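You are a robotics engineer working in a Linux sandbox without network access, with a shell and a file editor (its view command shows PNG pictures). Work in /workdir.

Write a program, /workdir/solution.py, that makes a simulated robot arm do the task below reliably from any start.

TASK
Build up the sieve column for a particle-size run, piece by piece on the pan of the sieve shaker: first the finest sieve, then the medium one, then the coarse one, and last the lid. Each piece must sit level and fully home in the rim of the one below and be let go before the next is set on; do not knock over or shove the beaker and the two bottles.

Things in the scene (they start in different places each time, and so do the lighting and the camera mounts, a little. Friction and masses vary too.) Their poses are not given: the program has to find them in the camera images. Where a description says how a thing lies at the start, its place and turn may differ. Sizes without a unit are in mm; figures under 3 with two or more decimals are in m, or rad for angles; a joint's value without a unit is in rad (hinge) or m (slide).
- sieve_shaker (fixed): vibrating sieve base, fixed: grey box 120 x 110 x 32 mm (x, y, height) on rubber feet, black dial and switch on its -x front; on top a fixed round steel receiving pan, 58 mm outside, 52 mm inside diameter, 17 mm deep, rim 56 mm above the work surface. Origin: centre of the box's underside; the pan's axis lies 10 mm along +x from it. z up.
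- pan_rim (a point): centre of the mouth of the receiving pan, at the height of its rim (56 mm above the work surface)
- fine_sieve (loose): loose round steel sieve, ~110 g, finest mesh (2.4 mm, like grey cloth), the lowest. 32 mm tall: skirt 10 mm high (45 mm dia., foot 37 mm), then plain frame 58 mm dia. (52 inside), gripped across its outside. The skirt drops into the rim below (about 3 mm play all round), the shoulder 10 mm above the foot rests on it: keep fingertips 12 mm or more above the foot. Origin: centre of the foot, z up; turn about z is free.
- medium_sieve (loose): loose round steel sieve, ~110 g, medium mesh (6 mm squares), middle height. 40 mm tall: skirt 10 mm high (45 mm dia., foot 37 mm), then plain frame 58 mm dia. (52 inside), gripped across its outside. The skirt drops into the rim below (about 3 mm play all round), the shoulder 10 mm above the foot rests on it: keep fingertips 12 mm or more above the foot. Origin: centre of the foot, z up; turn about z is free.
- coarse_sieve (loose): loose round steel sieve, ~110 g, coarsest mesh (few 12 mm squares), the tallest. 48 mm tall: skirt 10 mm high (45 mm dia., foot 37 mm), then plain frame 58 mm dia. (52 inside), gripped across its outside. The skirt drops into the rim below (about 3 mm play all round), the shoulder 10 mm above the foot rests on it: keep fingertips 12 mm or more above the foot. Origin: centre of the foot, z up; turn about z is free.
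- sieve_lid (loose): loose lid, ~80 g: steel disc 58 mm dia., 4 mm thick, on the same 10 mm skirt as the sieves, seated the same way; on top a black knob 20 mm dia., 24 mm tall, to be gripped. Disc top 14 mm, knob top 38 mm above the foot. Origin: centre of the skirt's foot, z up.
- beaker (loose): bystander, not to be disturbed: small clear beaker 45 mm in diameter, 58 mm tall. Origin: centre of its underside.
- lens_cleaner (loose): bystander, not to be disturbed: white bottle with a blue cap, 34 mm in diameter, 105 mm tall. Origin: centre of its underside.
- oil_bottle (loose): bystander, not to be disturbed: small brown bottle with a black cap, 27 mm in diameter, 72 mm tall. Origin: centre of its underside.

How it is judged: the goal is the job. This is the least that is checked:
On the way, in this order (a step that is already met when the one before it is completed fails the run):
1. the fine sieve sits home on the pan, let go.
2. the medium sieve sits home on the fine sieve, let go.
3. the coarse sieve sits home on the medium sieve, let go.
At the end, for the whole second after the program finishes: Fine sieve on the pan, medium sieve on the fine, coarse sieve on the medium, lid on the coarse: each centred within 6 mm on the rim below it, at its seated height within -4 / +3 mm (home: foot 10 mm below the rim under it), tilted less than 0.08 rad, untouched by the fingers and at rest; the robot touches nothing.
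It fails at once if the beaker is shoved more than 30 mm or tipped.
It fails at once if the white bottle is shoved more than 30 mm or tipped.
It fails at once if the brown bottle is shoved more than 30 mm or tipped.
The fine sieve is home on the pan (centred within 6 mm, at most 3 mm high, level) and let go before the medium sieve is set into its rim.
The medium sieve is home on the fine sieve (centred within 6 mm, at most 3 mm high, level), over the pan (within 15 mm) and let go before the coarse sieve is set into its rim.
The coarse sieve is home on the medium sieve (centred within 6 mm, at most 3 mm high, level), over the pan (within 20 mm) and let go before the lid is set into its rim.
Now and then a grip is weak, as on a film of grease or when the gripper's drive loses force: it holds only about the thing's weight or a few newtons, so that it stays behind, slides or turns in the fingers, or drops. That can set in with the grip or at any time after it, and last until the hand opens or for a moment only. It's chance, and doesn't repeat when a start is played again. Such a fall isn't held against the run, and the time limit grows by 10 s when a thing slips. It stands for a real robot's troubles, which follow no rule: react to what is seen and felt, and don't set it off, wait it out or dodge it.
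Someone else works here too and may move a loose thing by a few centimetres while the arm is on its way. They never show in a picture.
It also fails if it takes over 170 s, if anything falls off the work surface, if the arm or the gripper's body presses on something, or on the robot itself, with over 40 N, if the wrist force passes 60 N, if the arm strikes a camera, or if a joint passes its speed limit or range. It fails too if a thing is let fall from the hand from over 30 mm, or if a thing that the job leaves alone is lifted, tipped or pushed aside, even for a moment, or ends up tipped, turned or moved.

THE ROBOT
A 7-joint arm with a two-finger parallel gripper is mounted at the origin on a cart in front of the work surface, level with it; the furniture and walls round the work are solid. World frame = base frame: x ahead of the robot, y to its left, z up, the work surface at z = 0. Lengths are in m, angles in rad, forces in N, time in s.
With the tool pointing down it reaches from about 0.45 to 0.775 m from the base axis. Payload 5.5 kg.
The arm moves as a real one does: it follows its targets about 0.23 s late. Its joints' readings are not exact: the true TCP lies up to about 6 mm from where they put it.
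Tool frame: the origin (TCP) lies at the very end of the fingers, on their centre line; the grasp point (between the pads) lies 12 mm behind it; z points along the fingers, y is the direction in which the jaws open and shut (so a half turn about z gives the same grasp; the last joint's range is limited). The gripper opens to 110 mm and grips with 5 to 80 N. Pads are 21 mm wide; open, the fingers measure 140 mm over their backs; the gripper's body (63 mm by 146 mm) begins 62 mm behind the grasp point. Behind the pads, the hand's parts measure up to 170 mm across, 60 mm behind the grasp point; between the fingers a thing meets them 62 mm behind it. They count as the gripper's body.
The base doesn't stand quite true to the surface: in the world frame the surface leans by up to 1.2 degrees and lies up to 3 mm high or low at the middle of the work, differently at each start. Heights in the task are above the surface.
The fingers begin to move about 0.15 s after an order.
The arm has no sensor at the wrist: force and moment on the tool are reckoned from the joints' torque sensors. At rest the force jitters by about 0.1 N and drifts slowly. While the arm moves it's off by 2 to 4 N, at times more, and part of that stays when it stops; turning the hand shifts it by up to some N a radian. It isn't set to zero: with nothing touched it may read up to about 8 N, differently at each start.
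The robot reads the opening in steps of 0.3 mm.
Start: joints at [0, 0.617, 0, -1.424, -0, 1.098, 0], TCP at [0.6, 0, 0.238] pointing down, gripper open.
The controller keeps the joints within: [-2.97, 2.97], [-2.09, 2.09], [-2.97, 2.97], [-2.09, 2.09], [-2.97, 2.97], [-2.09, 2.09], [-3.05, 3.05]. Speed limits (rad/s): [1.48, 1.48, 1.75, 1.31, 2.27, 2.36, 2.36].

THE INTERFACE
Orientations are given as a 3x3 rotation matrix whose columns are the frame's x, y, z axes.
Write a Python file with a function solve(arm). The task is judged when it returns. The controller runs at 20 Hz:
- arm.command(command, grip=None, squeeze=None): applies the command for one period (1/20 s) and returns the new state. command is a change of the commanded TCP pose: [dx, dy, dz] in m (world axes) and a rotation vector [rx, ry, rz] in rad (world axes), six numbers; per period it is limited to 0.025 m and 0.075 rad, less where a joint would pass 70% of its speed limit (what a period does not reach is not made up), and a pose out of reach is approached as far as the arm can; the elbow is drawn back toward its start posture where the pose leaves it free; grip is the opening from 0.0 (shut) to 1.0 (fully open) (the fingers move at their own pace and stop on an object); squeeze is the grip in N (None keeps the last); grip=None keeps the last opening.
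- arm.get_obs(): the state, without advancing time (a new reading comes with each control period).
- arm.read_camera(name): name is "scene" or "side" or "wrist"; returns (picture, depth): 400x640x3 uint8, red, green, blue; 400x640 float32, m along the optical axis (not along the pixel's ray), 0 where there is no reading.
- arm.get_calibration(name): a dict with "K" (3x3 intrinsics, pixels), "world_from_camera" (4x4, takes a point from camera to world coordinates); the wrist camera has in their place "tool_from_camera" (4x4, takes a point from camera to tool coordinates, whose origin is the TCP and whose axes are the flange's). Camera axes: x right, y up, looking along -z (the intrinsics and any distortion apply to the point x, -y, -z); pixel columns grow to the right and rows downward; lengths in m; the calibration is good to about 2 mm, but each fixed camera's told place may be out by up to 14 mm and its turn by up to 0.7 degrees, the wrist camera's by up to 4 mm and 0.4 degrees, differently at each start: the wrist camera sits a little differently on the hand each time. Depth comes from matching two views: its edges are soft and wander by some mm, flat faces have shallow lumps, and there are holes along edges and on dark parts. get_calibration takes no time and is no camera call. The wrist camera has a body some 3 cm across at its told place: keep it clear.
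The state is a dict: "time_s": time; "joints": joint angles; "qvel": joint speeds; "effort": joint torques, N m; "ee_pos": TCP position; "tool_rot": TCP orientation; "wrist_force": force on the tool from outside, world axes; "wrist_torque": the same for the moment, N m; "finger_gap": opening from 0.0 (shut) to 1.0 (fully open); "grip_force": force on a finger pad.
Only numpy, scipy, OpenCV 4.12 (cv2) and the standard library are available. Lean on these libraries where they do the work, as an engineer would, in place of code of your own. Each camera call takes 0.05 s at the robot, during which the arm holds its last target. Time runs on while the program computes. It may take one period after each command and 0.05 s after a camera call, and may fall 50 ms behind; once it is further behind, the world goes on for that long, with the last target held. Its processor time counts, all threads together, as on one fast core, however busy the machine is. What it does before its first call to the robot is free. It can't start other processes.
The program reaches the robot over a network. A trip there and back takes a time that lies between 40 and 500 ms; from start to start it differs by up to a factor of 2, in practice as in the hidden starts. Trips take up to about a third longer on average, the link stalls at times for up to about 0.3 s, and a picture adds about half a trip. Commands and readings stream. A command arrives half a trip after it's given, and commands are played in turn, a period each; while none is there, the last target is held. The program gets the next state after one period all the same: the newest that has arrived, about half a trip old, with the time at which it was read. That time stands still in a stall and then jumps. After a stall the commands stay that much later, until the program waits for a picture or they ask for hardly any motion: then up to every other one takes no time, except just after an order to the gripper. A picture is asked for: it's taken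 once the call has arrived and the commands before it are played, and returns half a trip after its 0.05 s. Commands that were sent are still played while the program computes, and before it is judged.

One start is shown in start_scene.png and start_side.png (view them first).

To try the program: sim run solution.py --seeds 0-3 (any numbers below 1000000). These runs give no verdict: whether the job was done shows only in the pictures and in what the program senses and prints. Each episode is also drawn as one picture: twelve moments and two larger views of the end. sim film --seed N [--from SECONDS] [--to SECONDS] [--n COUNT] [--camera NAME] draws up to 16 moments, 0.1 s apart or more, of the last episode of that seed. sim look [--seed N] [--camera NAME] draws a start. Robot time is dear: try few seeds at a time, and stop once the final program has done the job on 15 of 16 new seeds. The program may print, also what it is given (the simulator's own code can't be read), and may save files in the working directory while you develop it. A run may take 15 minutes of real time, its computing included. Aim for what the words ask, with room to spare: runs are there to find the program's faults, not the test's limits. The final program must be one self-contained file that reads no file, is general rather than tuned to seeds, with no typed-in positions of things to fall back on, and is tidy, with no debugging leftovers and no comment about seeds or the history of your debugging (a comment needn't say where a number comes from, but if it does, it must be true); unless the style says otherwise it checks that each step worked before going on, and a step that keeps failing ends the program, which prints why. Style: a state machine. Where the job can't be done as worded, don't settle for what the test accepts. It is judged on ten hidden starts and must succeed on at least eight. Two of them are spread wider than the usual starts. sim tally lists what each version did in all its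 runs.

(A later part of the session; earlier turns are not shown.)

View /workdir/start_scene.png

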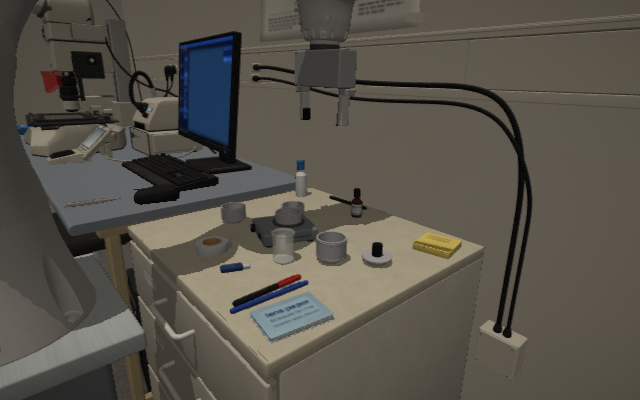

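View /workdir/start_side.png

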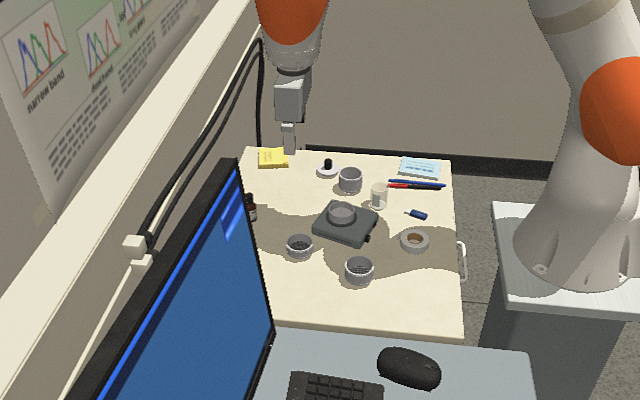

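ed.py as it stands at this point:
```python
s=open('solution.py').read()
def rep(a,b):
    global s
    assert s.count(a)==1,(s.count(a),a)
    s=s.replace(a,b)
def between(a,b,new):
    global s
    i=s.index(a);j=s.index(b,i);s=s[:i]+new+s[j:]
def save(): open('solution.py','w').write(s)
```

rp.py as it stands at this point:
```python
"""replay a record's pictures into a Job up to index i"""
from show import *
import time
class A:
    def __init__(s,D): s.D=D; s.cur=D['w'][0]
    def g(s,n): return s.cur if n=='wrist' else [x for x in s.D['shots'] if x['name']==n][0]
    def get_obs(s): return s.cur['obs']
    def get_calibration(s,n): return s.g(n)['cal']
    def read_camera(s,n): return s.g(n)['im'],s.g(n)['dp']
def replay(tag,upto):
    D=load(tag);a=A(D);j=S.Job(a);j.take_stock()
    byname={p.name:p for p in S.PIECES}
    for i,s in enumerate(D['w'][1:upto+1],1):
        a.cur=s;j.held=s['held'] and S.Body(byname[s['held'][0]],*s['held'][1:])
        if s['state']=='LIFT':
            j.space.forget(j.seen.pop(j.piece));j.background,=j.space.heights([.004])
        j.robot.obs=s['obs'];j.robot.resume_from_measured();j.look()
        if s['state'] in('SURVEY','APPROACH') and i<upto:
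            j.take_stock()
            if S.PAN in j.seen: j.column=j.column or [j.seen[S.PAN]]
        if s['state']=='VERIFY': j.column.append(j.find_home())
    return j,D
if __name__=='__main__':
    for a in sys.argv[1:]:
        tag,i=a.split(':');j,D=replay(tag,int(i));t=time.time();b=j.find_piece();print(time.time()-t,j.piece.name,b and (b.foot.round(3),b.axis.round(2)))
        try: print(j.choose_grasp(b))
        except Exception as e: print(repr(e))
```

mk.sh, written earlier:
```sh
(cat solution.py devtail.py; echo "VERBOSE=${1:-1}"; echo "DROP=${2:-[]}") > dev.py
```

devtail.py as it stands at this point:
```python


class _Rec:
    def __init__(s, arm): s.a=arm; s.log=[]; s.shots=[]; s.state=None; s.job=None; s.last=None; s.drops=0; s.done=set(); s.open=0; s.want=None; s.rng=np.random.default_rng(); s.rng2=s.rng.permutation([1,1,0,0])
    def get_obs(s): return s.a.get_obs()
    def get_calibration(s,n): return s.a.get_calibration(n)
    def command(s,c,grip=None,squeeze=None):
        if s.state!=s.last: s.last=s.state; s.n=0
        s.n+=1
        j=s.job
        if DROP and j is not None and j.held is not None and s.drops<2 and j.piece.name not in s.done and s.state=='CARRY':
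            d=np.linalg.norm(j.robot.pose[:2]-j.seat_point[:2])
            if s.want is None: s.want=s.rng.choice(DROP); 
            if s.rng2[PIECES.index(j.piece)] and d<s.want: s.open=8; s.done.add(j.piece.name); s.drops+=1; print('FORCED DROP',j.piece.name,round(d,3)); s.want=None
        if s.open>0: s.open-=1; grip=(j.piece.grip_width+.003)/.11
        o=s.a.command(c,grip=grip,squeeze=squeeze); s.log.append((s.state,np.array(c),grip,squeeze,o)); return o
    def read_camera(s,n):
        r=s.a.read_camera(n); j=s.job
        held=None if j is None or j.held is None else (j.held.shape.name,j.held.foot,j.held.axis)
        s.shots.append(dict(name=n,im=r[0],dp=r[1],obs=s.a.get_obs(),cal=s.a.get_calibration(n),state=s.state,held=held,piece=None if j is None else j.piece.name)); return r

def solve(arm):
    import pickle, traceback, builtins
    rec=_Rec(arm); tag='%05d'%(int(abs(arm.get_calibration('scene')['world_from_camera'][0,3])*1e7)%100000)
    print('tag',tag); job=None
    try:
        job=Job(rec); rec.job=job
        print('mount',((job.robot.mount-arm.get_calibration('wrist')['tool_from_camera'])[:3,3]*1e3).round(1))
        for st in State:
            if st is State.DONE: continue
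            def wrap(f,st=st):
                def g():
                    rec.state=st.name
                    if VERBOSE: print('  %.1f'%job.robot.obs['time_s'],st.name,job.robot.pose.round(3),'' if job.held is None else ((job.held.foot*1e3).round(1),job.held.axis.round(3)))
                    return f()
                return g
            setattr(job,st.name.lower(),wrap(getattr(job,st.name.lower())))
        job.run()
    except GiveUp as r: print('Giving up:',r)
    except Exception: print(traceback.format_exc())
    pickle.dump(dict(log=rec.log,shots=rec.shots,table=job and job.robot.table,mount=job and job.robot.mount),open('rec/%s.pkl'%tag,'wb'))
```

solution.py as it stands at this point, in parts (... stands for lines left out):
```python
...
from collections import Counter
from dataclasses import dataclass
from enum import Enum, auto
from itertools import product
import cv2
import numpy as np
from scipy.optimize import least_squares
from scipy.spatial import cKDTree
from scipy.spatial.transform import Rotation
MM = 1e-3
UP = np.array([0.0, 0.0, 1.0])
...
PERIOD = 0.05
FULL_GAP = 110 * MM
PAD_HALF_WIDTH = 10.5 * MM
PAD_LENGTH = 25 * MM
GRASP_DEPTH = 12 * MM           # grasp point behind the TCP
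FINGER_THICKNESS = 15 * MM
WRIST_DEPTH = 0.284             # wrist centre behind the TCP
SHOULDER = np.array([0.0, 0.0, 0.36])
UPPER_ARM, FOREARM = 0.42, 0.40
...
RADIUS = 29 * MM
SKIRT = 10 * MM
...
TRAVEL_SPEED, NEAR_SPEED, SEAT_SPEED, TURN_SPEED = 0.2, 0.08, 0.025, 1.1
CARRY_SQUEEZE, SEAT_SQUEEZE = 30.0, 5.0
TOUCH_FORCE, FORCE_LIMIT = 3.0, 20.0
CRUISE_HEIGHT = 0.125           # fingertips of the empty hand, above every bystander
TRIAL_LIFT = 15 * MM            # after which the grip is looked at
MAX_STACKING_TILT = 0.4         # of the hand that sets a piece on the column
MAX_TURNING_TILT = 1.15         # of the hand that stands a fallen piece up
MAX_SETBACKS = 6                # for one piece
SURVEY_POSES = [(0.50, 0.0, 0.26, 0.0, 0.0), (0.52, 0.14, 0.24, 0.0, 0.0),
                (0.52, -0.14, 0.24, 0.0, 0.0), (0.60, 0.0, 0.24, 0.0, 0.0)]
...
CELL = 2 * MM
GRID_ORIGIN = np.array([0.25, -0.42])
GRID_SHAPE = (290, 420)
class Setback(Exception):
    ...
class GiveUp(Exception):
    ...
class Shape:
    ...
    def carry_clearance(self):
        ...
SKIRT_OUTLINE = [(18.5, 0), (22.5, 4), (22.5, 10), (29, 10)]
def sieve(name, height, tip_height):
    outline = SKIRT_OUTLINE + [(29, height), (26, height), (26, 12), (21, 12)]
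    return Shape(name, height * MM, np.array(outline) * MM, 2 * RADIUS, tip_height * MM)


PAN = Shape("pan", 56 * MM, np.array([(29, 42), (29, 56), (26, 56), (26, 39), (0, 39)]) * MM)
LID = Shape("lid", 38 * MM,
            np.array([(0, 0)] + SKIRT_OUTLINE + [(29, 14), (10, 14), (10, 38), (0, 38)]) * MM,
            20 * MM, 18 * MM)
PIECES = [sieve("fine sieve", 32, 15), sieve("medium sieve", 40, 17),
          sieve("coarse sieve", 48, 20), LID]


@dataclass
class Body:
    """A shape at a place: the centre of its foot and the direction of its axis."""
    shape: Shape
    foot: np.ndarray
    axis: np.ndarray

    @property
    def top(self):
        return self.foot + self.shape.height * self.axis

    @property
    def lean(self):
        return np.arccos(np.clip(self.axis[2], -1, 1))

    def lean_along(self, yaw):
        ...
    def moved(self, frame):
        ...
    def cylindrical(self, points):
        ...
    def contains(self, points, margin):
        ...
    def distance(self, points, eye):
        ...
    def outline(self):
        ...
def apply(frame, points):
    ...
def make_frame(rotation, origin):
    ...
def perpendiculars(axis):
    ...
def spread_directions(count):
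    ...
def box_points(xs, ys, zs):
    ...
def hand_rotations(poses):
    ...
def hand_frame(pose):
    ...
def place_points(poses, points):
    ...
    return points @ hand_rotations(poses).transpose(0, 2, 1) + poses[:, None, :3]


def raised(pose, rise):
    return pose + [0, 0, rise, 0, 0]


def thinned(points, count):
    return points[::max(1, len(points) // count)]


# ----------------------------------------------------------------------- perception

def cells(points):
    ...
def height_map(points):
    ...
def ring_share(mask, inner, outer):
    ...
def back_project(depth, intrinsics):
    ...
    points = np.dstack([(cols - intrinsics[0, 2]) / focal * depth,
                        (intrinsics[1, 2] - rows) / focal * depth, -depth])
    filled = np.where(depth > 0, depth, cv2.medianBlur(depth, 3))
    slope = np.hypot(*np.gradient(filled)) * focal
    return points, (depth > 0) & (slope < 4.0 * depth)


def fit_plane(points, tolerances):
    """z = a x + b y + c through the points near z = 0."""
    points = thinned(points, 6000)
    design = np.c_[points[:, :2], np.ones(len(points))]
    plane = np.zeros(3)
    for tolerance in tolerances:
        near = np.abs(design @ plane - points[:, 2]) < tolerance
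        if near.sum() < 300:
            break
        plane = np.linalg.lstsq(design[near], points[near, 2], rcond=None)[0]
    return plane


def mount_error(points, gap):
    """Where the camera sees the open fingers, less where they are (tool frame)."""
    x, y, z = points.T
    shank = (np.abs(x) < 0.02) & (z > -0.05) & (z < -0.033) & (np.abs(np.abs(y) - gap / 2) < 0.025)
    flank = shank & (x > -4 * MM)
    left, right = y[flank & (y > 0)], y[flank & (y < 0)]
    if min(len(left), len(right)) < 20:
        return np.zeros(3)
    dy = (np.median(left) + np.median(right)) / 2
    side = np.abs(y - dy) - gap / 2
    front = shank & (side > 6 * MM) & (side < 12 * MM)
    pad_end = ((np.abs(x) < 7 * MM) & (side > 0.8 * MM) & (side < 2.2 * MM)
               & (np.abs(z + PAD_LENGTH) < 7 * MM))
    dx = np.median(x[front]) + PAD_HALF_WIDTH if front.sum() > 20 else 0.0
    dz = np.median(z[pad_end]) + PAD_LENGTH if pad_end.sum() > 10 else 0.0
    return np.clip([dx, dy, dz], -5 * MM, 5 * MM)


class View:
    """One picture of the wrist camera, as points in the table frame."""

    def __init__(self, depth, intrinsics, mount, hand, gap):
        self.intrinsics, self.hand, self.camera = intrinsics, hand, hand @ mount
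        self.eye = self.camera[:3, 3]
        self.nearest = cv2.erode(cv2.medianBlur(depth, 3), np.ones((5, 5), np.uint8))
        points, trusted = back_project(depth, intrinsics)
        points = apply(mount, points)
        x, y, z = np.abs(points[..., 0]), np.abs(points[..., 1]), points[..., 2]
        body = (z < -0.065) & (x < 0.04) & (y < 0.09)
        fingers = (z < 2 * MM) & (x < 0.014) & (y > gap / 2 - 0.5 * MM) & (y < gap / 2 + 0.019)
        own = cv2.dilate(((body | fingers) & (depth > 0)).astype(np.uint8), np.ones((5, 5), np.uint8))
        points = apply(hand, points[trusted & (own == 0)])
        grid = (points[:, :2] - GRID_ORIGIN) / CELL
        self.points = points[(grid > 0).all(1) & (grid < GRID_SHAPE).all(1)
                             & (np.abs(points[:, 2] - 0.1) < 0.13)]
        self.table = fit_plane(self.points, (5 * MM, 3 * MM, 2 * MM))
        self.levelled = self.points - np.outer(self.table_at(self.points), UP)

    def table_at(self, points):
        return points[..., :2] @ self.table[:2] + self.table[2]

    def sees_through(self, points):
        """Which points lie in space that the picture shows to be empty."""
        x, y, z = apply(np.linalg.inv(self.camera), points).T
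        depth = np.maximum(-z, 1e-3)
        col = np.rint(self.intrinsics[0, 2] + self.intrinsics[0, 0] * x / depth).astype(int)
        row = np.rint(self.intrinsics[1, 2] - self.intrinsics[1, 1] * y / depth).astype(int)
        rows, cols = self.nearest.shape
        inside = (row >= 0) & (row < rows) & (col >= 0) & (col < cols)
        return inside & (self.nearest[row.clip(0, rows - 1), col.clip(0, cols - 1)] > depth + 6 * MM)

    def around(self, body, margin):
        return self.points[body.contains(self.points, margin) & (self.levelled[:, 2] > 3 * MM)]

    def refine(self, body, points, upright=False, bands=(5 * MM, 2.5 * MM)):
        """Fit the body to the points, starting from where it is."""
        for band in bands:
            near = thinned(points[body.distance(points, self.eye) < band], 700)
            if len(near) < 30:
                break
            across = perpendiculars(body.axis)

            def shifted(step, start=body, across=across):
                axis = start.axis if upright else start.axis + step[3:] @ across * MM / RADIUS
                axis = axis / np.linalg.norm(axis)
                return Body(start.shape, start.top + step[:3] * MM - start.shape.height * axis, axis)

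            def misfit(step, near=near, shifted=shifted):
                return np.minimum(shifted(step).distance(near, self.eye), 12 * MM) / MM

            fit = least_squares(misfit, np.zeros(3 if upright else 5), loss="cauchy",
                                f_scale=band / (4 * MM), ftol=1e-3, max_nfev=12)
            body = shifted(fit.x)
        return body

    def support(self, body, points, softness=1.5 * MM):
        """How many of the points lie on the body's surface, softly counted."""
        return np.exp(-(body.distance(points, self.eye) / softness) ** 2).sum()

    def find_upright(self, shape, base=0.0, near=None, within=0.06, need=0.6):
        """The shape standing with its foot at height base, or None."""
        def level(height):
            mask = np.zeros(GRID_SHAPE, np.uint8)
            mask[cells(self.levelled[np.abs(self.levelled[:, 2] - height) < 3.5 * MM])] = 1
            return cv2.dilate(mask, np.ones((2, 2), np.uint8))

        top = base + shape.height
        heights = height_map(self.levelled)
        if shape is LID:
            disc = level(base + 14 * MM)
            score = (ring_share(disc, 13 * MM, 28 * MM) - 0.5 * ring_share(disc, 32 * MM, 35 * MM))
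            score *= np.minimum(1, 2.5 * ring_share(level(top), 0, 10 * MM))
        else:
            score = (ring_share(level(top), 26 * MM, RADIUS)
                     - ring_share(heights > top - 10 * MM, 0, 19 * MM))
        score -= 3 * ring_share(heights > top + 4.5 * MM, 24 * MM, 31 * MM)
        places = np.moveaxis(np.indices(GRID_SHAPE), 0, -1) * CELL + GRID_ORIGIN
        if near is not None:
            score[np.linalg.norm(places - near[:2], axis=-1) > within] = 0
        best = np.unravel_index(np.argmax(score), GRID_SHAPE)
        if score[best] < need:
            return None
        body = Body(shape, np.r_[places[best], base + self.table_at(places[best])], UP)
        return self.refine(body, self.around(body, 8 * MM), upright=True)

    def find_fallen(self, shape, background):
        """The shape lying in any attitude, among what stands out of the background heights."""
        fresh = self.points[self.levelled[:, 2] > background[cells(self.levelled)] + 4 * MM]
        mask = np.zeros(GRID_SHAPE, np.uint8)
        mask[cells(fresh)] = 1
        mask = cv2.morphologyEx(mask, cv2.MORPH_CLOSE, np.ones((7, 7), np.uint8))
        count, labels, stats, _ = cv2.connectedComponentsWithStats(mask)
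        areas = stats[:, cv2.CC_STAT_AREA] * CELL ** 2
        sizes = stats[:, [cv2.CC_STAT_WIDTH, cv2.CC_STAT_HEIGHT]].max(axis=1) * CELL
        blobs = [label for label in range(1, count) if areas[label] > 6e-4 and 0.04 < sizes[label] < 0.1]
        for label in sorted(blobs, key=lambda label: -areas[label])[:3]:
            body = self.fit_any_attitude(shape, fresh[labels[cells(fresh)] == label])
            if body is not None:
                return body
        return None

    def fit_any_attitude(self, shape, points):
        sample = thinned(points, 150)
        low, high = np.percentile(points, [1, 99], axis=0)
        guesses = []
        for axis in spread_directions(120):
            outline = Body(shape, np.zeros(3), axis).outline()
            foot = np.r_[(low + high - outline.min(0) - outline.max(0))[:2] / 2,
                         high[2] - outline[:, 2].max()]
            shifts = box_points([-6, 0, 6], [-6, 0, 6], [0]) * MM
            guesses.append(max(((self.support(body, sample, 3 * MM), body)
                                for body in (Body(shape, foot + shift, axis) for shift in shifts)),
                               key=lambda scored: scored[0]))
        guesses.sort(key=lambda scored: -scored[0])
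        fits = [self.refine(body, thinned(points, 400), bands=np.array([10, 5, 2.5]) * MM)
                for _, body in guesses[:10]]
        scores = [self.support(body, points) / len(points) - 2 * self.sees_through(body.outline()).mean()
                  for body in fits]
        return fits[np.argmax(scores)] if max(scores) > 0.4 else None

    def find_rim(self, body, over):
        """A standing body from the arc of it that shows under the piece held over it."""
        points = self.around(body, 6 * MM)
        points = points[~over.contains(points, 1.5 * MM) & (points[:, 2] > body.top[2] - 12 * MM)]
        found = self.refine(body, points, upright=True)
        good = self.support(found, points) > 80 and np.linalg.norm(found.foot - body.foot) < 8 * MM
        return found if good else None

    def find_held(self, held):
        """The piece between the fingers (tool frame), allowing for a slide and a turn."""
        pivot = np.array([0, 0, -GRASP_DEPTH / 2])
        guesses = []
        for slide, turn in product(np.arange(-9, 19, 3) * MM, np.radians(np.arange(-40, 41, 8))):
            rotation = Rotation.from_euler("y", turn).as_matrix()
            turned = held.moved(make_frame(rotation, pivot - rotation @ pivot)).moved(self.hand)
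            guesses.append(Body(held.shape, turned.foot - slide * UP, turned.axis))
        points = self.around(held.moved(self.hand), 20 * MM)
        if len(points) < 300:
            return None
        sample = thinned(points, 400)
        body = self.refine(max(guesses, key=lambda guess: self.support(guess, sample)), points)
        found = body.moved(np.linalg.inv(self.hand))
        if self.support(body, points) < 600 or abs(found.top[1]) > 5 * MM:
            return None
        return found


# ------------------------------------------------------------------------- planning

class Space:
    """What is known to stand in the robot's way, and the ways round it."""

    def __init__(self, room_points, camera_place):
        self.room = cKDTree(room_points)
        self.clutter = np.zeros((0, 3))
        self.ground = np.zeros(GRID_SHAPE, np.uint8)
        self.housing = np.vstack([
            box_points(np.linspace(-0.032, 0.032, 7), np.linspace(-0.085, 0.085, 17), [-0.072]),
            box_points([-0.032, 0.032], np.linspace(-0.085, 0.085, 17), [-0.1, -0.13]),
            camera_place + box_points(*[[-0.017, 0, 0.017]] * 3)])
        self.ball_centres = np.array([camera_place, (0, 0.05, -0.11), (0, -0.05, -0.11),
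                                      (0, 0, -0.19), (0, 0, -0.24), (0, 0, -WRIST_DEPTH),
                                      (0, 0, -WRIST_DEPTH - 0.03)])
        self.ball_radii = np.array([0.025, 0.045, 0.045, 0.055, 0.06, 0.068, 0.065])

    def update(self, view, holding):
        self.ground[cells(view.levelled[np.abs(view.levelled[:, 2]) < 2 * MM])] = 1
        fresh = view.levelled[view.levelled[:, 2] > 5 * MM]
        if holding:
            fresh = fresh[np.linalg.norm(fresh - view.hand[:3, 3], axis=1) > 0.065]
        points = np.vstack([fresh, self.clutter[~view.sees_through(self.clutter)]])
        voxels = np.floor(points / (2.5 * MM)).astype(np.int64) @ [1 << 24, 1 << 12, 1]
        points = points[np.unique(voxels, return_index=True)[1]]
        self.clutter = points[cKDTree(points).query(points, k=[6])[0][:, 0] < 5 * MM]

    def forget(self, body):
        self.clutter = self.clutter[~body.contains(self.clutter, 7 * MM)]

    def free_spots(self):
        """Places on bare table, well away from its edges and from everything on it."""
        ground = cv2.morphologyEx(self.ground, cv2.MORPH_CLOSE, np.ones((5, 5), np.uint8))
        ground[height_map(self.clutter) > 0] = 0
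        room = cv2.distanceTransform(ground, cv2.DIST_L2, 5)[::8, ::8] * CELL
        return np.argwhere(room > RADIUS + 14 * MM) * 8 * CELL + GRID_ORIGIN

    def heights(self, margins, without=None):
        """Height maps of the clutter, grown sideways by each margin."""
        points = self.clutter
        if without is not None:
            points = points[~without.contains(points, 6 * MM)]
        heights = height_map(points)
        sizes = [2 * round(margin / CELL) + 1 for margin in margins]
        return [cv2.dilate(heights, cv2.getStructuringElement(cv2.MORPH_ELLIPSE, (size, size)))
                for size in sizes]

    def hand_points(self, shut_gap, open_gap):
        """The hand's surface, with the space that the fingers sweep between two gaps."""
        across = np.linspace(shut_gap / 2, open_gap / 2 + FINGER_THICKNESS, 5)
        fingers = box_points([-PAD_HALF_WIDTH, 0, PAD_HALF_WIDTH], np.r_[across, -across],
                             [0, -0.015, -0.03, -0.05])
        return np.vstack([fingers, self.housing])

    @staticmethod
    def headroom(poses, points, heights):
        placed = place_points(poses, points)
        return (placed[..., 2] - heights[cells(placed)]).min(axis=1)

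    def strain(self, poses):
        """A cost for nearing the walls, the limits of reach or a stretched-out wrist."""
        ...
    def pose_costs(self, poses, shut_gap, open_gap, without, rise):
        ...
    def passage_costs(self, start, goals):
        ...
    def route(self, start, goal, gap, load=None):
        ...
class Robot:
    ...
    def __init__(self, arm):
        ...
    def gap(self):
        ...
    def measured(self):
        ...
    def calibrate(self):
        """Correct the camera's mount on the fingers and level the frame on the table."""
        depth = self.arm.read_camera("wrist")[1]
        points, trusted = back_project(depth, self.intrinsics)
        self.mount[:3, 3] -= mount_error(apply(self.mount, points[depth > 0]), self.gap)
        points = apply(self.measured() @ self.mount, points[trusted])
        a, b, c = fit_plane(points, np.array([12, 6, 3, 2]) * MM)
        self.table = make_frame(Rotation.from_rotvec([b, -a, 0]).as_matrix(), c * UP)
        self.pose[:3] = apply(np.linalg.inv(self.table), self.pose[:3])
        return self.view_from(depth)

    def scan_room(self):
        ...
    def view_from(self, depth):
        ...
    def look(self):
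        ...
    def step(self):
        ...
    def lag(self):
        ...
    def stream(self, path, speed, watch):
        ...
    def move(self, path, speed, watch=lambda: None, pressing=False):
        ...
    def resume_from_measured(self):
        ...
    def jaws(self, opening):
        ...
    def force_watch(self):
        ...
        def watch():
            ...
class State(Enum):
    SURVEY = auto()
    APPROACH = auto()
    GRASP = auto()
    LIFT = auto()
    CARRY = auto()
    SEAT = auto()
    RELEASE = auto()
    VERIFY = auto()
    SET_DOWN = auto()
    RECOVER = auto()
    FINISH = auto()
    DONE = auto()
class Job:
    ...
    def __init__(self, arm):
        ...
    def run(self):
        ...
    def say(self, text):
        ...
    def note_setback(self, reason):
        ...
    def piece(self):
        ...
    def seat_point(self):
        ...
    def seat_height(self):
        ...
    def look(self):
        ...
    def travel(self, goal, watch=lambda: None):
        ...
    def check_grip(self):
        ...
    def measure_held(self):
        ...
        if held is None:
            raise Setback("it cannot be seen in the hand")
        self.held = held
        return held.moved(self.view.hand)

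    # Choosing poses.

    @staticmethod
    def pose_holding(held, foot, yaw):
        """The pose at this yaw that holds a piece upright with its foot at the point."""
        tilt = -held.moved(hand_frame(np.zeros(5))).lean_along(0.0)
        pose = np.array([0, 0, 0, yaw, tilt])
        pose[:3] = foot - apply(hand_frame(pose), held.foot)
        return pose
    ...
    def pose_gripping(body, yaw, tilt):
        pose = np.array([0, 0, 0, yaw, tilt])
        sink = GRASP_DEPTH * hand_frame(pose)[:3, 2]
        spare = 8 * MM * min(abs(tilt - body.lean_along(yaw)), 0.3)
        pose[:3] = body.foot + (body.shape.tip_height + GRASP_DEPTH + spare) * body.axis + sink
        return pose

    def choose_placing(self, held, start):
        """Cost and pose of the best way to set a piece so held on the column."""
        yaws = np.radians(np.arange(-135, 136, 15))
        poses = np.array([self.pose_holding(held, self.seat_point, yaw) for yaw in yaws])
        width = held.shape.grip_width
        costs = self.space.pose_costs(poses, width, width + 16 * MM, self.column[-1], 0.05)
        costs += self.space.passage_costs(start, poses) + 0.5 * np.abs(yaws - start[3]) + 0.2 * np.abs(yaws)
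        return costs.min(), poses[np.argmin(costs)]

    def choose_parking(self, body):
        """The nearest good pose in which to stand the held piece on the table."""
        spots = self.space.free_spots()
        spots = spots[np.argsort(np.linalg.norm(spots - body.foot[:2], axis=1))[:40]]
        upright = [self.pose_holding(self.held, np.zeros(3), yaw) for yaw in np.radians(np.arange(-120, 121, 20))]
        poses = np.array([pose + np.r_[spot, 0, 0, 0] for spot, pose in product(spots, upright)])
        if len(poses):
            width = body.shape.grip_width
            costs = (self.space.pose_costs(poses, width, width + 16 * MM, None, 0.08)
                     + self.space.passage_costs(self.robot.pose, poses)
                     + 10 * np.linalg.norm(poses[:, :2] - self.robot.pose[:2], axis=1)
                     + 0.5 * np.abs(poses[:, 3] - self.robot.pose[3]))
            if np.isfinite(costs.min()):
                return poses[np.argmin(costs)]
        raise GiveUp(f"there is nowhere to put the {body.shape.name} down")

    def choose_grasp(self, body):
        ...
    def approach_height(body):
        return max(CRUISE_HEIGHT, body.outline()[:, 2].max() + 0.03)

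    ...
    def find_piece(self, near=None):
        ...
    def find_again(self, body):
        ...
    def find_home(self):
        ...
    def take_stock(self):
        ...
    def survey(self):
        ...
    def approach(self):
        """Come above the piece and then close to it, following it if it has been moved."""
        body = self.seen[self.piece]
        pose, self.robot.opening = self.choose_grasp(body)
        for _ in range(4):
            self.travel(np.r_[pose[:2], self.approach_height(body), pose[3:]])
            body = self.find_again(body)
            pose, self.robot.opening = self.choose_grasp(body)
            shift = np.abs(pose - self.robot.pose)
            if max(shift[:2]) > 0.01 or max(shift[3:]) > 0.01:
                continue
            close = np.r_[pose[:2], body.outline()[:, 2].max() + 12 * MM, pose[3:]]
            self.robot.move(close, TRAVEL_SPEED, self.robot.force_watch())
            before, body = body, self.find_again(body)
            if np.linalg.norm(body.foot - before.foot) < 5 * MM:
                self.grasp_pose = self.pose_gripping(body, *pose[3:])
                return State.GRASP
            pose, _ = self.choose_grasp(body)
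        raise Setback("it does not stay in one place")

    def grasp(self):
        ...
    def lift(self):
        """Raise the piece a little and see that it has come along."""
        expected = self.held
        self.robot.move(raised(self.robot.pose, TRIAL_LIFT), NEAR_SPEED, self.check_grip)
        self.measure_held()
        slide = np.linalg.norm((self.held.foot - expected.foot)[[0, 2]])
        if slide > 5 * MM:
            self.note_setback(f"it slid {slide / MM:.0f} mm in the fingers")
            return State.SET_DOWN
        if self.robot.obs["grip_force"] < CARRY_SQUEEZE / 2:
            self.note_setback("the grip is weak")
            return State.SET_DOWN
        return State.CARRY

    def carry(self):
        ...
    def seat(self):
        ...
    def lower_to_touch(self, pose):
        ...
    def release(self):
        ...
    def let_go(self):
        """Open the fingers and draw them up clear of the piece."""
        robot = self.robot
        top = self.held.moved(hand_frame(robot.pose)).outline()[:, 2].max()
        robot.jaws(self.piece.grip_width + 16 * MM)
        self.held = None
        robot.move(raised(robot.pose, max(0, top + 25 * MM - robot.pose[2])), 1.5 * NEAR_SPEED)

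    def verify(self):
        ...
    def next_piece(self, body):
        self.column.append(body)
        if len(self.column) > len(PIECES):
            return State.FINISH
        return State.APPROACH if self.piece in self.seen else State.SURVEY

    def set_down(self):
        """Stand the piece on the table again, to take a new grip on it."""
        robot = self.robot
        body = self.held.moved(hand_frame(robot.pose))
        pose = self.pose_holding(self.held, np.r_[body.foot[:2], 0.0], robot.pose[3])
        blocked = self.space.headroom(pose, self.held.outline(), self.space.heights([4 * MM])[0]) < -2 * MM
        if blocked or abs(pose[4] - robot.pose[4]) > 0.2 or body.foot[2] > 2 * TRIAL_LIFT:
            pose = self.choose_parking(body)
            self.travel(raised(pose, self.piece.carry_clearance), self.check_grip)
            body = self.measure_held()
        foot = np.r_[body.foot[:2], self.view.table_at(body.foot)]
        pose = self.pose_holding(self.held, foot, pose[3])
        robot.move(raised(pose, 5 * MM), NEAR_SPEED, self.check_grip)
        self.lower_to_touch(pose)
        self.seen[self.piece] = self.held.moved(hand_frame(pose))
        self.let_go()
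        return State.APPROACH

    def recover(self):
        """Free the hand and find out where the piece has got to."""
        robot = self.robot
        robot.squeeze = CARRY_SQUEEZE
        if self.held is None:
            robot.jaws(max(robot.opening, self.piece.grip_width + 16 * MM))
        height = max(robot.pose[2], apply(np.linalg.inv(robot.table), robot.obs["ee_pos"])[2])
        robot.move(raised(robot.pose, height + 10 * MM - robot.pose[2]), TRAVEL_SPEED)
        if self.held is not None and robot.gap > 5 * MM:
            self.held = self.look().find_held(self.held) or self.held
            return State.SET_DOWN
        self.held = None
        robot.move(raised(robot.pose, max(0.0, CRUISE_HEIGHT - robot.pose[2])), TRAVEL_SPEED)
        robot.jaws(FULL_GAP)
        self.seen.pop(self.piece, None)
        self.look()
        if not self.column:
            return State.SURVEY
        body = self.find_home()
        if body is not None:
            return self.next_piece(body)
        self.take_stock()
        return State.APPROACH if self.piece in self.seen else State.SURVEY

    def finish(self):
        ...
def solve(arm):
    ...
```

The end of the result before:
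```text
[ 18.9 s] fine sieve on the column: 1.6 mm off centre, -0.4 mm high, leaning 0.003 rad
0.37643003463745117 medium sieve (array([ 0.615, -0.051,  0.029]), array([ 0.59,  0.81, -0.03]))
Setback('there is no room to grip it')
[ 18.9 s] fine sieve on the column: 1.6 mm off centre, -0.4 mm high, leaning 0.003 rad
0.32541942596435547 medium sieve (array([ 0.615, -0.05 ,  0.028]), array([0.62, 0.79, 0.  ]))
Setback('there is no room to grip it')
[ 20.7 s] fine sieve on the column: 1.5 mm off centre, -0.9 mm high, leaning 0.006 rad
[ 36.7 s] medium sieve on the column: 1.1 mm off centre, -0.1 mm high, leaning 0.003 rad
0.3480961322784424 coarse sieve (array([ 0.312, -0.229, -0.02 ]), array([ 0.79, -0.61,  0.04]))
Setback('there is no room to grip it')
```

```bash
cd /workdir; python3 - <<'E'
s=open('devtail.py').read()
s=s.replace("im=r[0],dp=r[1],","im=cv2.imencode('.jpg',r[0])[1],dp=(r[1].clip(0,3.2)*2e4).round().astype('u2'),")
s=s.replace("                    rec.state=st.name\n","                    rec.state=st.name\n                    if VERBOSE==2 and st is State.APPROACH: print({k.name:v.foot.round(3) for k,v in job.seen.items()}); return State.DONE\n")
open('devtail.py','w').write(s)
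s=open('show.py').read()
s=s.replace("    D['w']=","    for s in D['shots']:\n        if s['dp'].dtype==np.uint16: s['dp']=s['dp'].astype('f4')/2e4; s['im']=cv2.imdecode(s['im'],1)\n    D['w']=")
open('show.py','w').write(s)
E
rm rec/38264.pkl rec/52012.pkl; sh mk.sh 2; sim run dev.py --seeds 9-20 | grep -v -e peaks -e drawn -e printed -e SURVEY
```

```text
seed 9: ran (4.27 s, 0.57 s of it while the program computed)
    tag 52012
    mount [0.6 1.1 2.1]
    {'pan': array([ 0.592,  0.042, -0.002]), 'fine sieve': array([ 0.672, -0.143,  0.001]), 'lid': array([ 0.525, -0.106,  0.   ]), 'medium sieve': array([ 0.518,  0.151, -0.005])}
seed 10: ran (4.48 s, 0.56 s of it while the program computed)
    tag 03010
    mount [-1.5 -2.8 -0.9]
    {'pan': array([0.621, 0.175, 0.   ]), 'medium sieve': array([ 0.545,  0.078, -0.   ]), 'fine sieve': array([ 0.416, -0.126,  0.001]), 'coarse sieve': array([ 0.519, -0.203, -0.001]), 'lid': array([0.445, 0.227, 0.   ])}
seed 11: ran (4.76 s, 0.59 s of it while the program computed)
    tag 24198
    mount [-2.5  0.5 -0.6]
    {'pan': array([ 0.446,  0.096, -0.006]), 'coarse sieve': array([ 0.587,  0.211, -0.008]), 'lid': array([ 0.479, -0.035, -0.002]), 'fine sieve': array([ 0.521, -0.186,  0.002]), 'medium sieve': array([ 0.412, -0.113, -0.002])}
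seed 12: ran (4.98 s, 0.62 s of it while the program computed)
    tag 96429
    mount [ 2.1 -0.7  3.5]
    {'pan': array([0.459, 0.011, 0.   ]), 'fine sieve': array([0.508, 0.195, 0.   ]), 'medium sieve': array([ 0.591,  0.039, -0.   ]), 'coarse sieve': array([ 0.56 , -0.042, -0.001]), 'lid': array([ 0.464, -0.14 ,  0.   ])}
seed 13: ran (4.48 s, 0.6 s of it while the program computed)
    tag 35568
    mount [0.7 1.5 3.1]
    {'fine sieve': array([0.555, 0.132, 0.001]), 'medium sieve': array([ 0.679, -0.087,  0.   ]), 'lid': array([ 0.58 , -0.094,  0.001]), 'pan': array([ 0.469, -0.181,  0.001]), 'coarse sieve': array([ 0.39 ,  0.198, -0.   ])}
seed 14: ran (4.48 s, 0.59 s of it while the program computed)
    tag 95522
    mount [-1.1  0.6  1.6]
    {'pan': array([0.639, 0.176, 0.   ]), 'fine sieve': array([ 0.599, -0.045,  0.   ]), 'medium sieve': array([ 0.423,  0.08 , -0.   ]), 'coarse sieve': array([ 0.51 , -0.179,  0.   ]), 'lid': array([0.457, 0.221, 0.   ])}
seed 15: ran (4.86 s, 0.66 s of it while the program computed)
    tag 68465
    mount [ 1.5 -3.9  3.6]
    {'pan': array([ 0.585,  0.075, -0.   ]), 'fine sieve': array([ 0.534, -0.053, -0.   ]), 'medium sieve': array([ 0.608,  0.198, -0.001]), 'coarse sieve': array([ 0.572, -0.184, -0.001]), 'lid': array([ 0.421,  0.222, -0.   ])}
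seed 16: ran (4.93 s, 0.63 s of it while the program computed)
    tag 91572
    mount [-1.2 -1.2  3.3]
    {'pan': array([0.474, 0.063, 0.   ]), 'fine sieve': array([ 0.5  ,  0.209, -0.   ]), 'medium sieve': array([ 0.549, -0.1  , -0.   ]), 'coarse sieve': array([ 0.502, -0.212, -0.001]), 'lid': array([0.408, 0.196, 0.   ])}
seed 17: ran (4.93 s, 0.6 s of it while the program computed)
    tag 98793
    mount [ 3.  -1.2  3.6]
    {'pan': array([0.493, 0.002, 0.001]), 'medium sieve': array([ 0.604,  0.089, -0.   ]), 'coarse sieve': array([ 0.44 , -0.125, -0.001]), 'lid': array([ 0.608, -0.097,  0.001]), 'fine sieve': array([0.411, 0.203, 0.001])}
seed 18: ran (4.62 s, 0.65 s of it while the program computed)
    tag 10589
    mount [-1.7  0.2  3.6]
    {'pan': array([ 0.651, -0.035,  0.001]), 'fine sieve': array([0.504, 0.058, 0.   ]), 'coarse sieve': array([ 0.442, -0.114, -0.   ]), 'lid': array([0.685, 0.119, 0.   ]), 'medium sieve': array([ 0.435,  0.144, -0.   ])}
seed 19: ran (4.61 s, 0.57 s of it while the program computed)
    tag 82501
    mount [-0.6 -2.5  0.5]
    {'fine sieve': array([0.518, 0.109, 0.001]), 'medium sieve': array([ 0.633, -0.174,  0.   ]), 'coarse sieve': array([0.51 , 0.002, 0.   ]), 'pan': array([ 0.465, -0.173,  0.001]), 'lid': array([0.448, 0.232, 0.001])}
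seed 20: ran (4.5 s, 0.5 s of it while the program computed)
    tag 27651
    mount [ 1.1 -0.3  2.5]
    {'pan': array([0.502, 0.021, 0.   ]), 'medium sieve': array([ 0.615,  0.106, -0.001]), 'coarse sieve': array([ 0.61 , -0.126, -0.001]), 'fine sieve': array([ 0.435,  0.165, -0.   ]), 'lid': array([ 0.511, -0.182,  0.   ])}
12 run
```

```bash
cd /workdir; python3 - <<'E'
from ed import *
between("def fit_plane(","def mount_error",'''def fit_plane(points, plane):
    """Refine the plane z = a x + b y + c on the points that lie close to it."""
    points = thinned(points, 6000)
    design = np.c_[points[:, :2], np.ones(len(points))]
    for tolerance in (4 * MM, 3 * MM, 2 * MM):
        near = np.abs(design @ plane - points[:, 2]) < tolerance
        if near.sum() < 300:
            break
        plane = np.linalg.lstsq(design[near], points[near, 2], rcond=None)[0]
    return plane


def find_table(points):
    """The nearly level plane close to z = 0 that holds the most points."""
    sample = thinned(points[np.abs(points[:, 2]) < 0.03], 3000)
    centre = np.median(sample[:, :2], axis=0)
    slopes = np.linspace(-0.036, 0.036, 13)
    planes = box_points(slopes, slopes, np.arange(-14, 15, 2) * MM)
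    planes[:, 2] -= planes[:, :2] @ centre
    misfits = np.c_[sample[:, :2], np.ones(len(sample))] @ planes.T - sample[:, 2:]
    return fit_plane(points, planes[np.argmax((np.abs(misfits) < 1.5 * MM).sum(axis=0))])


''')
rep("fit_plane(self.points, (5 * MM, 3 * MM, 2 * MM))","fit_plane(self.points, np.zeros(3))")
rep("fit_plane(points, np.array([12, 6, 3, 2]) * MM)","find_table(points)")
save()
E
cat > t5.py <<'E'
from rp import *
import glob
T=[]
for f in sorted(glob.glob('rec/*.pkl')):
    tag=f[4:9];j,D=replay(tag,1);v0=j.view;j.take_stock()
    s=D['w'][0];P=cloud(s['dp'],s['cal']['K'],j.robot.mount)[s['dp']>0]
    fr=P[(abs(P[:,0]+.0105)<.001)&(abs(abs(P[:,1])-.063)<.003)&(P[:,2]>-.015)&(P[:,2]<.02)]
    print(tag,((j.robot.mount-s['cal']['tool_from_camera'])[:3,3]*1e3).round(1),'tip %.1f'%(np.percentile(fr[:,2],97)*1e3),'tab',j.robot.table[:2,2].round(3),j.view.table.round(4),{k.name[:3]:round(b.foot[2]*1e3,1).item() for k,b in j.seen.items()})
E
python3 t5.py
```

```text
00167 [ 3.3  0.7 -1.3] tip -1.5 tab [-0.005 -0.017] [-0.0002 -0.0005  0.0008] {'pan': 0.7, 'fin': -0.0, 'med': -0.2, 'lid': 0.5, 'coa': -0.5}
02102 [ 0.9 -1.7  2.1] tip -1.0 tab [-0.01  -0.015] [-0.0002 -0.0003  0.0004] {'pan': 0.2, 'fin': -0.2, 'med': -0.4, 'coa': -0.8, 'lid': 0.1}
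03010 [-1.5 -2.8 -0.9] tip -0.8 tab [ 0.009 -0.011] [ 0.0001 -0.0002  0.0006] {'pan': 0.7, 'med': -0.2, 'fin': 0.7, 'coa': -0.5, 'lid': 0.5}
08307 [-2.6  0.1  0.1] tip -0.8 tab [-0.009 -0.011] [-0.0001 -0.0006  0.0006] {'pan': 0.6, 'fin': 0.2, 'med': -0.6, 'coa': -0.3, 'lid': 0.6}
10589 [-1.7  0.2  3.6] tip -1.2 tab [-0.022 -0.004] [-0.     -0.0004  0.0006] {'pan': 0.6, 'fin': 0.2, 'coa': -0.5, 'lid': 0.5, 'med': -0.0}
12910 [ 0.  -2.   2.6] tip -0.8 tab [0.003 0.005] [-0.0002 -0.0006  0.0007] {'fin': 0.3, 'med': -0.4, 'coa': -0.5, 'pan': 0.3, 'lid': 0.4}
24198 [-2.5  0.5 -0.6] tip -0.2 tab [-0.011  0.012] [-0.0003 -0.0004  0.0006] {'pan': 0.4, 'fin': 0.2, 'coa': -0.5, 'lid': 0.4, 'med': -0.2}
27651 [ 1.1 -0.3  2.5] tip -0.7 tab [-0.013  0.01 ] [ 0.     -0.0002  0.0002] {'pan': 0.3, 'med': -0.7, 'coa': -0.6, 'fin': -0.1, 'lid': 0.1}
35568 [0.7 1.5 3.1] tip -0.7 tab [ 0.003 -0.002] [ 0.0002 -0.0002  0.0009] {'fin': 0.5, 'med': 0.4, 'lid': 1.0, 'pan': 0.9, 'coa': -0.2}
39169 [ 1.6 -0.5 -2. ] tip -1.4 tab [0.009 0.002] [-0.0001 -0.      0.0005] {'med': -0.4, 'coa': -0.6, 'lid': 0.4, 'fin': -0.1}
41639 [-1.  -3.   1.2] tip -0.7 tab [ 0.013 -0.001] [-0.0002 -0.0002  0.0004] {'fin': -0.2, 'med': -0.4, 'coa': -0.3, 'lid': 0.3, 'pan': 0.5}
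52012 [0.6 1.1 2. ] tip -0.4 tab [0.004 0.008] [-0.0001 -0.0003  0.0011] {'pan': 1.1, 'fin': 0.6, 'lid': 1.0, 'med': 0.2}
68465 [ 1.5 -3.9  3.6] tip -1.1 tab [-0.002 -0.018] [-0.0002 -0.0004  0.0001] {'pan': -0.1, 'fin': -0.5, 'med': -0.7, 'coa': -0.7, 'lid': -0.1}
77523 [ 1.1 -0.2  2.7] tip -0.7 tab [-0.023 -0.009] [ 0.     -0.0004  0.0005] {'pan': 0.4, 'fin': -0.1, 'coa': -0.5, 'med': -0.2, 'lid': 0.3}
82501 [-0.6 -2.5  0.5] tip -0.2 tab [-0.021 -0.011] [-0.0003 -0.0004  0.0012] {'fin': 0.8, 'med': 0.5, 'coa': 0.2, 'pan': 1.2, 'lid': 1.0}
91572 [-1.2 -1.2  3.3] tip -1.2 tab [0.   0.01] [ 0.0001 -0.0002  0.0004] {'pan': 0.4, 'fin': -0.3, 'med': -0.4, 'coa': -0.5, 'lid': 0.2}
92951 [-1.5  1.   1.8] tip -0.8 tab [-0.003 -0.017] [-0.0001 -0.0003  0.0005] {'pan': 0.5, 'med': -0.5, 'coa': -0.4, 'fin': 0.1, 'lid': 0.4}
95522 [-1.1  0.6  1.6] tip -1.2 tab [-0.016  0.004] [-0.0002 -0.0001  0.001 ] {'pan': 0.6, 'fin': 0.3, 'med': 0.1, 'coa': -0.1, 'lid': 0.7}
96429 [ 2.1 -0.7  3.5] tip -1.0 tab [-0.017  0.006] [ 0.0002 -0.0003  0.0004] {'pan': 0.5, 'fin': 0.2, 'med': -0.1, 'coa': -0.5, 'lid': 0.5}
98793 [ 3.  -1.2  3.6] tip 0.5 tab [-0.009 -0.013] [-0.0001 -0.0006  0.0007] {'pan': 0.7, 'med': -0.3, 'coa': -0.7, 'lid': 0.6, 'fin': 0.6}
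```

```bash
cd /workdir; python3 - <<'E'
from ed import *
rep('''        scores = [self.support(body, points) / len(points) - 2 * self.sees_through(body.outline()).mean()
                  for body in fits]
        return fits[np.argmax(scores)] if max(scores) > 0.4 else None
''','''        scores = [self.support(body, points) / len(points) - 2 * self.sees_through(body.outline()).mean()
                  - (body.bottom < -4 * MM) for body in fits]
        return fits[np.argmax(scores)] if max(scores) > 0.5 else None
''')
rep('''    @property
    def lean(self):''','''    @property
    def bottom(self):
        return self.outline()[:, 2].min()

    @property
    def summit(self):
        return self.outline()[:, 2].max()

    @property
    def lean(self):''')
import ed
ed.s=ed.s.replace("body.outline()[:, 2].max()","body.summit").replace("self.held.moved(hand_frame(robot.pose)).outline()[:, 2].max()","self.held.moved(hand_frame(robot.pose)).summit")
between("    @staticmethod\n    def pose_gripping","    def choose_placing",'''    def pose_resting(self, place, yaw):
        """The pose that rests the held piece on the table: upright, or else on its side."""
        tilt = self.pose_holding(self.held, place, yaw)[4]
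        if abs(tilt) > MAX_TURNING_TILT + 0.1:
            tilt -= np.sign(tilt) * np.pi / 2
        pose = np.array([0, 0, 0, yaw, tilt])
        body = self.held.moved(hand_frame(pose))
        pose[:3] = place - np.r_[(body.foot + body.top)[:2] / 2, body.bottom]
        return pose

    @staticmethod
    def pose_gripping(body, yaw, tilt):
        pose = np.array([0, 0, 0, yaw, tilt])
        skew = abs(wrapped(tilt - body.lean_along(yaw)))
        along = body.shape.tip_height + GRASP_DEPTH + 8 * MM * min(skew, 0.3)
        if skew > MAX_TURNING_TILT:
            along = (SKIRT + body.shape.height) / 2
        pose[:3] = body.foot + along * body.axis + GRASP_DEPTH * hand_frame(pose)[:3, 2]
        pose[2] = max(pose[2], body.bottom + 5 * MM + PAD_HALF_WIDTH * abs(np.sin(tilt)))
        return pose

''')
rep('''def thinned(''','''def wrapped(angle):
    return (angle + np.pi) % (2 * np.pi) - np.pi


def thinned(''')
between("    def choose_parking(","    @staticmethod\n    def approach_height",'''    def choose_parking(self):
        """The nearest good pose in which to rest the held piece on the table."""
        start = self.robot.pose
        spots = self.space.free_spots()
        spots = spots[np.argsort(np.linalg.norm(spots - start[:2], axis=1))[:180:3]]
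        turns = [self.pose_resting(np.zeros(3), yaw) for yaw in np.radians(np.arange(-135, 136, 15))]
        poses = np.array([pose + np.r_[spot, 0, 0, 0] for spot, pose in product(spots, turns)])
        if len(poses):
            width = self.piece.grip_width
            # A piece on its side is best reached with its axis across the table, pointing inward.
            axes = hand_rotations(poses) @ self.held.axis
            costs = (self.space.pose_costs(poses, width, width + 16 * MM, None, 0.08)
                     + self.space.passage_costs(start, poses)
                     + 10 * np.linalg.norm(poses[:, :2] - start[:2], axis=1)
                     + 0.5 * np.abs(poses[:, 3] - start[3])
                     + 4 * np.abs(axes[:, 0]) + 5 * axes[:, 1] * poses[:, 1])
            if np.isfinite(costs.min()):
                return poses[np.argmin(costs)]
        raise GiveUp(f"there is nowhere to put the {self.piece.name} down")

    def standing_grasps(self, body):
        """Poses that grip a standing piece, and the cost of placing it so held."""
        poses, costs = [], []
        for tilt in np.radians([-12, -6, 0, 6, 12, 18]):
            pose = self.pose_gripping(body, 0.0, tilt)
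            placing, _ = self.choose_placing(body.moved(np.linalg.inv(hand_frame(pose))), pose)
            for yaw in np.radians(np.arange(-135, 136, 15)):
                poses.append(self.pose_gripping(body, yaw, tilt))
                costs.append(4 * abs(tilt) + min(placing, 20))
        return np.array(poses), np.array(costs)

    def fallen_grasps(self, body):
        """Poses that grip a leaning piece across its axis, and the cost of righting it.

        A sieve that cannot be stood up with one grip is first laid on its side."""
        poses, costs = [], []
        for yaw in np.radians(np.arange(-170, 171, 5)):
            if abs(body.axis[:2] @ [-np.sin(yaw), np.cos(yaw)]) > 0.07:
                continue
            for tilt in np.radians(np.arange(-60, 61, 10)):
                skew = wrapped(tilt - body.lean_along(yaw))
                if abs(skew) < MAX_TURNING_TILT:
                    cost = 3 * abs(skew) + (skew < -MAX_STACKING_TILT)
                elif body.shape is not LID and abs(skew) < np.pi / 2 + MAX_TURNING_TILT:
                    cost = 14 + 3 * abs(abs(skew) - np.pi / 2)
                else:
                    continue
                poses.append(self.pose_gripping(body, yaw, tilt))
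                costs.append(cost + abs(tilt))
        if not poses:
            raise Setback("it lies on its knob and cannot be gripped")
        return np.array(poses), np.array(costs)

    def choose_grasp(self, body):
        """The pose and the opening that leave most room round the hand."""
        poses, costs = self.standing_grasps(body) if body.lean == 0 else self.fallen_grasps(body)
        costs += 0.5 * np.abs(poses[:, 3] - self.robot.pose[3]) + 0.2 * np.abs(poses[:, 3])
        width, rise = body.shape.grip_width, self.approach_height(body) - poses[:, 2].mean()
        openings = width + np.array([32, 20, 12]) * MM
        costs = np.array([costs + penalty + self.space.pose_costs(poses, width, opening, body, rise)
                          for opening, penalty in zip(openings, (0, 0.6, 2.0))])
        if not np.isfinite(costs.min()):
            raise Setback("there is no room to grip it")
        which, best = np.unravel_index(np.argmin(costs), costs.shape)
        return poses[best], openings[which]

''')
between('''        """Stand the piece on the table again''','''        robot.move(raised(pose, 5 * MM)''','''        """Rest the piece on the table, to take a new grip on it."""
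        robot = self.robot
        body = self.held.moved(hand_frame(robot.pose))
        pose = self.pose_resting(np.r_[body.foot[:2], 0.0], robot.pose[3])
        heights, = self.space.heights([4 * MM])
        blocked = self.space.headroom(pose, self.held.outline(), heights)[0] < -2 * MM
        if blocked or body.lean > 0.2 or body.bottom > 2 * TRIAL_LIFT:
            pose = self.choose_parking()
            self.travel(raised(pose, self.piece.carry_clearance), self.check_grip)
            body = self.measure_held()
        centre = (body.foot + body.top) / 2
        pose = self.pose_resting(np.r_[centre[:2], self.view.table_at(centre)], pose[3])
''')
rep('''        self.seen[self.piece] = self.held.moved(hand_frame(pose))
        self.let_go()
        return State.APPROACH
''','''        body = self.held.moved(hand_frame(pose))
        self.let_go()
        self.find_again(body)
        return State.APPROACH
''')
rep('''            return State.SET_DOWN
        self.held = None
''','''            return State.SET_DOWN
        dropped, self.held = self.held is not None, None
''')
rep('''        return State.APPROACH if self.piece in self.seen else State.SURVEY

    def finish''','''        return State.APPROACH if dropped and self.piece in self.seen else State.SURVEY

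    def finish''')
save()
E
sed -i 's/        return fits\[np.argmax(scores)\] if max/        print(np.round(scores,2)); return fits[np.argmax(scores)] if max/' solution.py; python3 rp.py 02102:11 02102:16 12910:18;  sed -i 's/print(np.round(scores,2)); //' solution.py
sh mk.sh 0 "[.04,.06,.08,.11]"; sim run dev.py --seeds 7-11
```

```text
[ 18.9 s] fine sieve on the column: 1.6 mm off centre, -0.4 mm high, leaning 0.003 rad
[ 0.28 -0.8   0.82 -0.77 -0.82  0.29 -0.79  0.82  0.31 -0.84]
0.30547499656677246 medium sieve (array([ 0.615, -0.051,  0.029]), array([ 0.59,  0.81, -0.03]))
(array([ 0.62943728, -0.03065207,  0.01603616,  0.87266463,  0.        ]), np.float64(0.09))
[ 18.9 s] fine sieve on the column: 1.6 mm off centre, -0.4 mm high, leaning 0.003 rad
[ 0.82  0.82  0.82  0.82  0.82  0.36  0.82  0.06 -0.95  0.27]
0.2935161590576172 medium sieve (array([ 0.615, -0.05 ,  0.028]), array([0.62, 0.79, 0.  ]))
(array([ 0.62998368, -0.03023656,  0.01633267,  0.87266463,  0.        ]), np.float64(0.09))
[ 20.7 s] fine sieve on the column: 1.5 mm off centre, -0.9 mm high, leaning 0.006 rad
[ 36.7 s] medium sieve on the column: 1.1 mm off centre, -0.1 mm high, leaning 0.003 rad
[-0.65 -0.55 -0.64 -0.54 -0.55 -0.55 -0.55 -0.55 -0.54 -0.55]
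[-0.43 -0.46 -0.5  -0.45 -0.5  -0.51 -0.43 -0.51 -0.51 -0.43]
0.5713901519775391 coarse sieve None
AttributeError("'NoneType' object has no attribute 'lean'")
seed 7: ran (98.02 s, 8.7 s of it while the program computed)
  peaks (forces smoothed over 0.04 s; joint_speed as a share of its limit): {'wrist_N': 11.9, 'joint_speed': 0.52}
  printed:
    tag 02102
    mount [ 0.9 -1.7  2.1]
    FORCED DROP fine sieve 0.079
    [ 14.3 s] fine sieve: CARRY: it is not between the fingers
    [ 32.5 s] fine sieve on the column: 0.5 mm off centre, +0.2 mm high, leaning 0.004 rad
    [ 49.9 s] medium sieve on the column: 0.7 mm off centre, +0.0 mm high, leaning 0.009 rad
    [ 66.5 s] coarse sieve on the column: 0.8 mm off centre, -0.1 mm high, leaning 0.009 rad
    FORCED DROP lid 0.078
    [ 76.4 s] lid: CARRY: it is not between the fingers
    [ 96.4 s] lid on the column: 0.6 mm off centre, +0.1 mm high, leaning 0.006 rad
    [ 96.4 s] the column is complete
seed 8: ran (133.2 s, 13.96 s of it while the program computed)
  peaks (forces smoothed over 0.04 s; joint_speed as a share of its limit): {'wrist_N': 10.52, 'joint_speed': 0.43}; upsets: ['fine_sieve was moved 16 mm at 4.4 s']
  printed:
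    tag 12910
    mount [ 0.  -2.   2.6]
    [ 20.9 s] fine sieve on the column: 0.8 mm off centre, +0.1 mm high, leaning 0.006 rad
    FORCED DROP medium sieve 0.075
    [ 30.7 s] medium sieve: CARRY: it is not between the fingers
    [ 41.2 s] medium sieve: it needs another grip to go on the column
    [ 58.5 s] medium sieve: it needs another grip to go on the column
    [ 86.0 s] medium sieve on the column: 0.7 mm off centre, -0.0 mm high, leaning 0.008 rad
    FORCED DROP coarse sieve 0.057
    [ 95.5 s] coarse sieve: CARRY: it is not between the fingers
    [113.7 s] coarse sieve on the column: 0.7 mm off centre, +0.0 mm high, leaning 0.009 rad
    [131.6 s] lid on the column: 0.6 mm off centre, +0.4 mm high, leaning 0.006 rad
    [131.6 s] the column is complete
seed 9: ran (109.62 s, 18.63 s of it while the program computed)
  peaks (forces smoothed over 0.04 s; joint_speed as a share of its limit): {'wrist_N': 10.48, 'joint_speed': 0.47}; upsets: ['fine_sieve was moved 22 mm at 4.6 s']
  printed:
    tag 52012
    mount [0.6 1.1 2.1]
    [ 21.0 s] fine sieve on the column: 0.6 mm off centre, +0.0 mm high, leaning 0.000 rad
    FORCED DROP medium sieve 0.107
    [ 31.5 s] medium sieve: CARRY: it is not between the fingers
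    [ 51.6 s] medium sieve on the column: 0.6 mm off centre, +0.1 mm high, leaning 0.005 rad
    [ 73.4 s] coarse sieve on the column: 0.8 mm off centre, +0.1 mm high, leaning 0.003 rad
    FORCED DROP lid 0.053
    [ 84.9 s] lid: CARRY: it is not between the fingers
    [ 87.2 s] lid: APPROACH: it lies on its knob and cannot be gripped
    [ 91.9 s] lid: APPROACH: it lies on its knob and cannot be gripped
    [ 95.9 s] lid: APPROACH: it lies on its knob and cannot be gripped
    [ 99.8 s] lid: APPROACH: it lies on its knob and cannot be gripped
    [103.7 s] lid: APPROACH: it lies on its knob and cannot be gripped
    [107.7 s] lid: APPROACH: it lies on its knob and cannot be gripped
    Giving up: the lid keeps failing (APPROACH: it lies on its knob and cannot be gripped)
seed 10: stopped at 190.01 s: out of time (190.01 s, 23.51 s of it while the program computed)
  peaks (forces smoothed over 0.04 s; joint_speed as a share of its limit): {'wrist_N': 11.06, 'joint_speed': 0.68}
  printed:
    tag 03010
    mount [-1.5 -2.8 -0.9]
    [ 21.1 s] fine sieve on the column: 0.5 mm off centre, +0.1 mm high, leaning 0.003 rad
    FORCED DROP medium sieve 0.035
    [ 31.2 s] medium sieve: CARRY: it is not between the fingers
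    [ 37.3 s] medium sieve: APPROACH: it is no longer where it was
    [ 50.5 s] medium sieve: APPROACH: it is no longer where it was
    [ 75.2 s] medium sieve: APPROACH: it does not stay in one place
    [ 98.0 s] medium sieve: it needs another grip to go on the column
    [125.9 s] medium sieve on the column: 0.4 mm off centre, +0.0 mm high, leaning 0.004 rad
    FORCED DROP coarse sieve 0.073
    [138.5 s] coarse sieve: CARRY: it is not between the fingers
    [163.9 s] coarse sieve: APPROACH: it does not stay in one place
seed 11: ran (102.62 s, 9.32 s of it while the program computed)
  peaks (forces smoothed over 0.04 s; joint_speed as a share of its limit): {'wrist_N': 10.54, 'joint_speed': 0.47}
  printed:
    tag 24198
    mount [-2.5  0.5 -0.6]
    FORCED DROP fine sieve 0.107
    [ 14.5 s] fine sieve: CARRY: it is not between the fingers
    [ 36.5 s] fine sieve on the column: 0.4 mm off centre, +0.2 mm high, leaning 0.007 rad
    [ 54.2 s] medium sieve on the column: 0.5 mm off centre, -0.1 mm high, leaning 0.006 rad
    [ 72.4 s] coarse sieve on the column: 0.5 mm off centre, +0.1 mm high, leaning 0.006 rad
    FORCED DROP lid 0.105
    [ 82.2 s] lid: CARRY: it is not between the fingers
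    [101.0 s] lid on the column: 0.8 mm off centre, +0.2 mm high, leaning 0.004 rad
    [101.0 s] the column is complete
seed 7 drawn, picture: /workdir/pics/film_36_7.png
seed 8 drawn, picture: /workdir/pics/film_36_8.png
seed 9 drawn, picture: /workdir/pics/film_36_9.png
seed 10 drawn, picture: /workdir/pics/film_36_10.png
seed 11 drawn, picture: /workdir/pics/film_36_11.png
5 run
```

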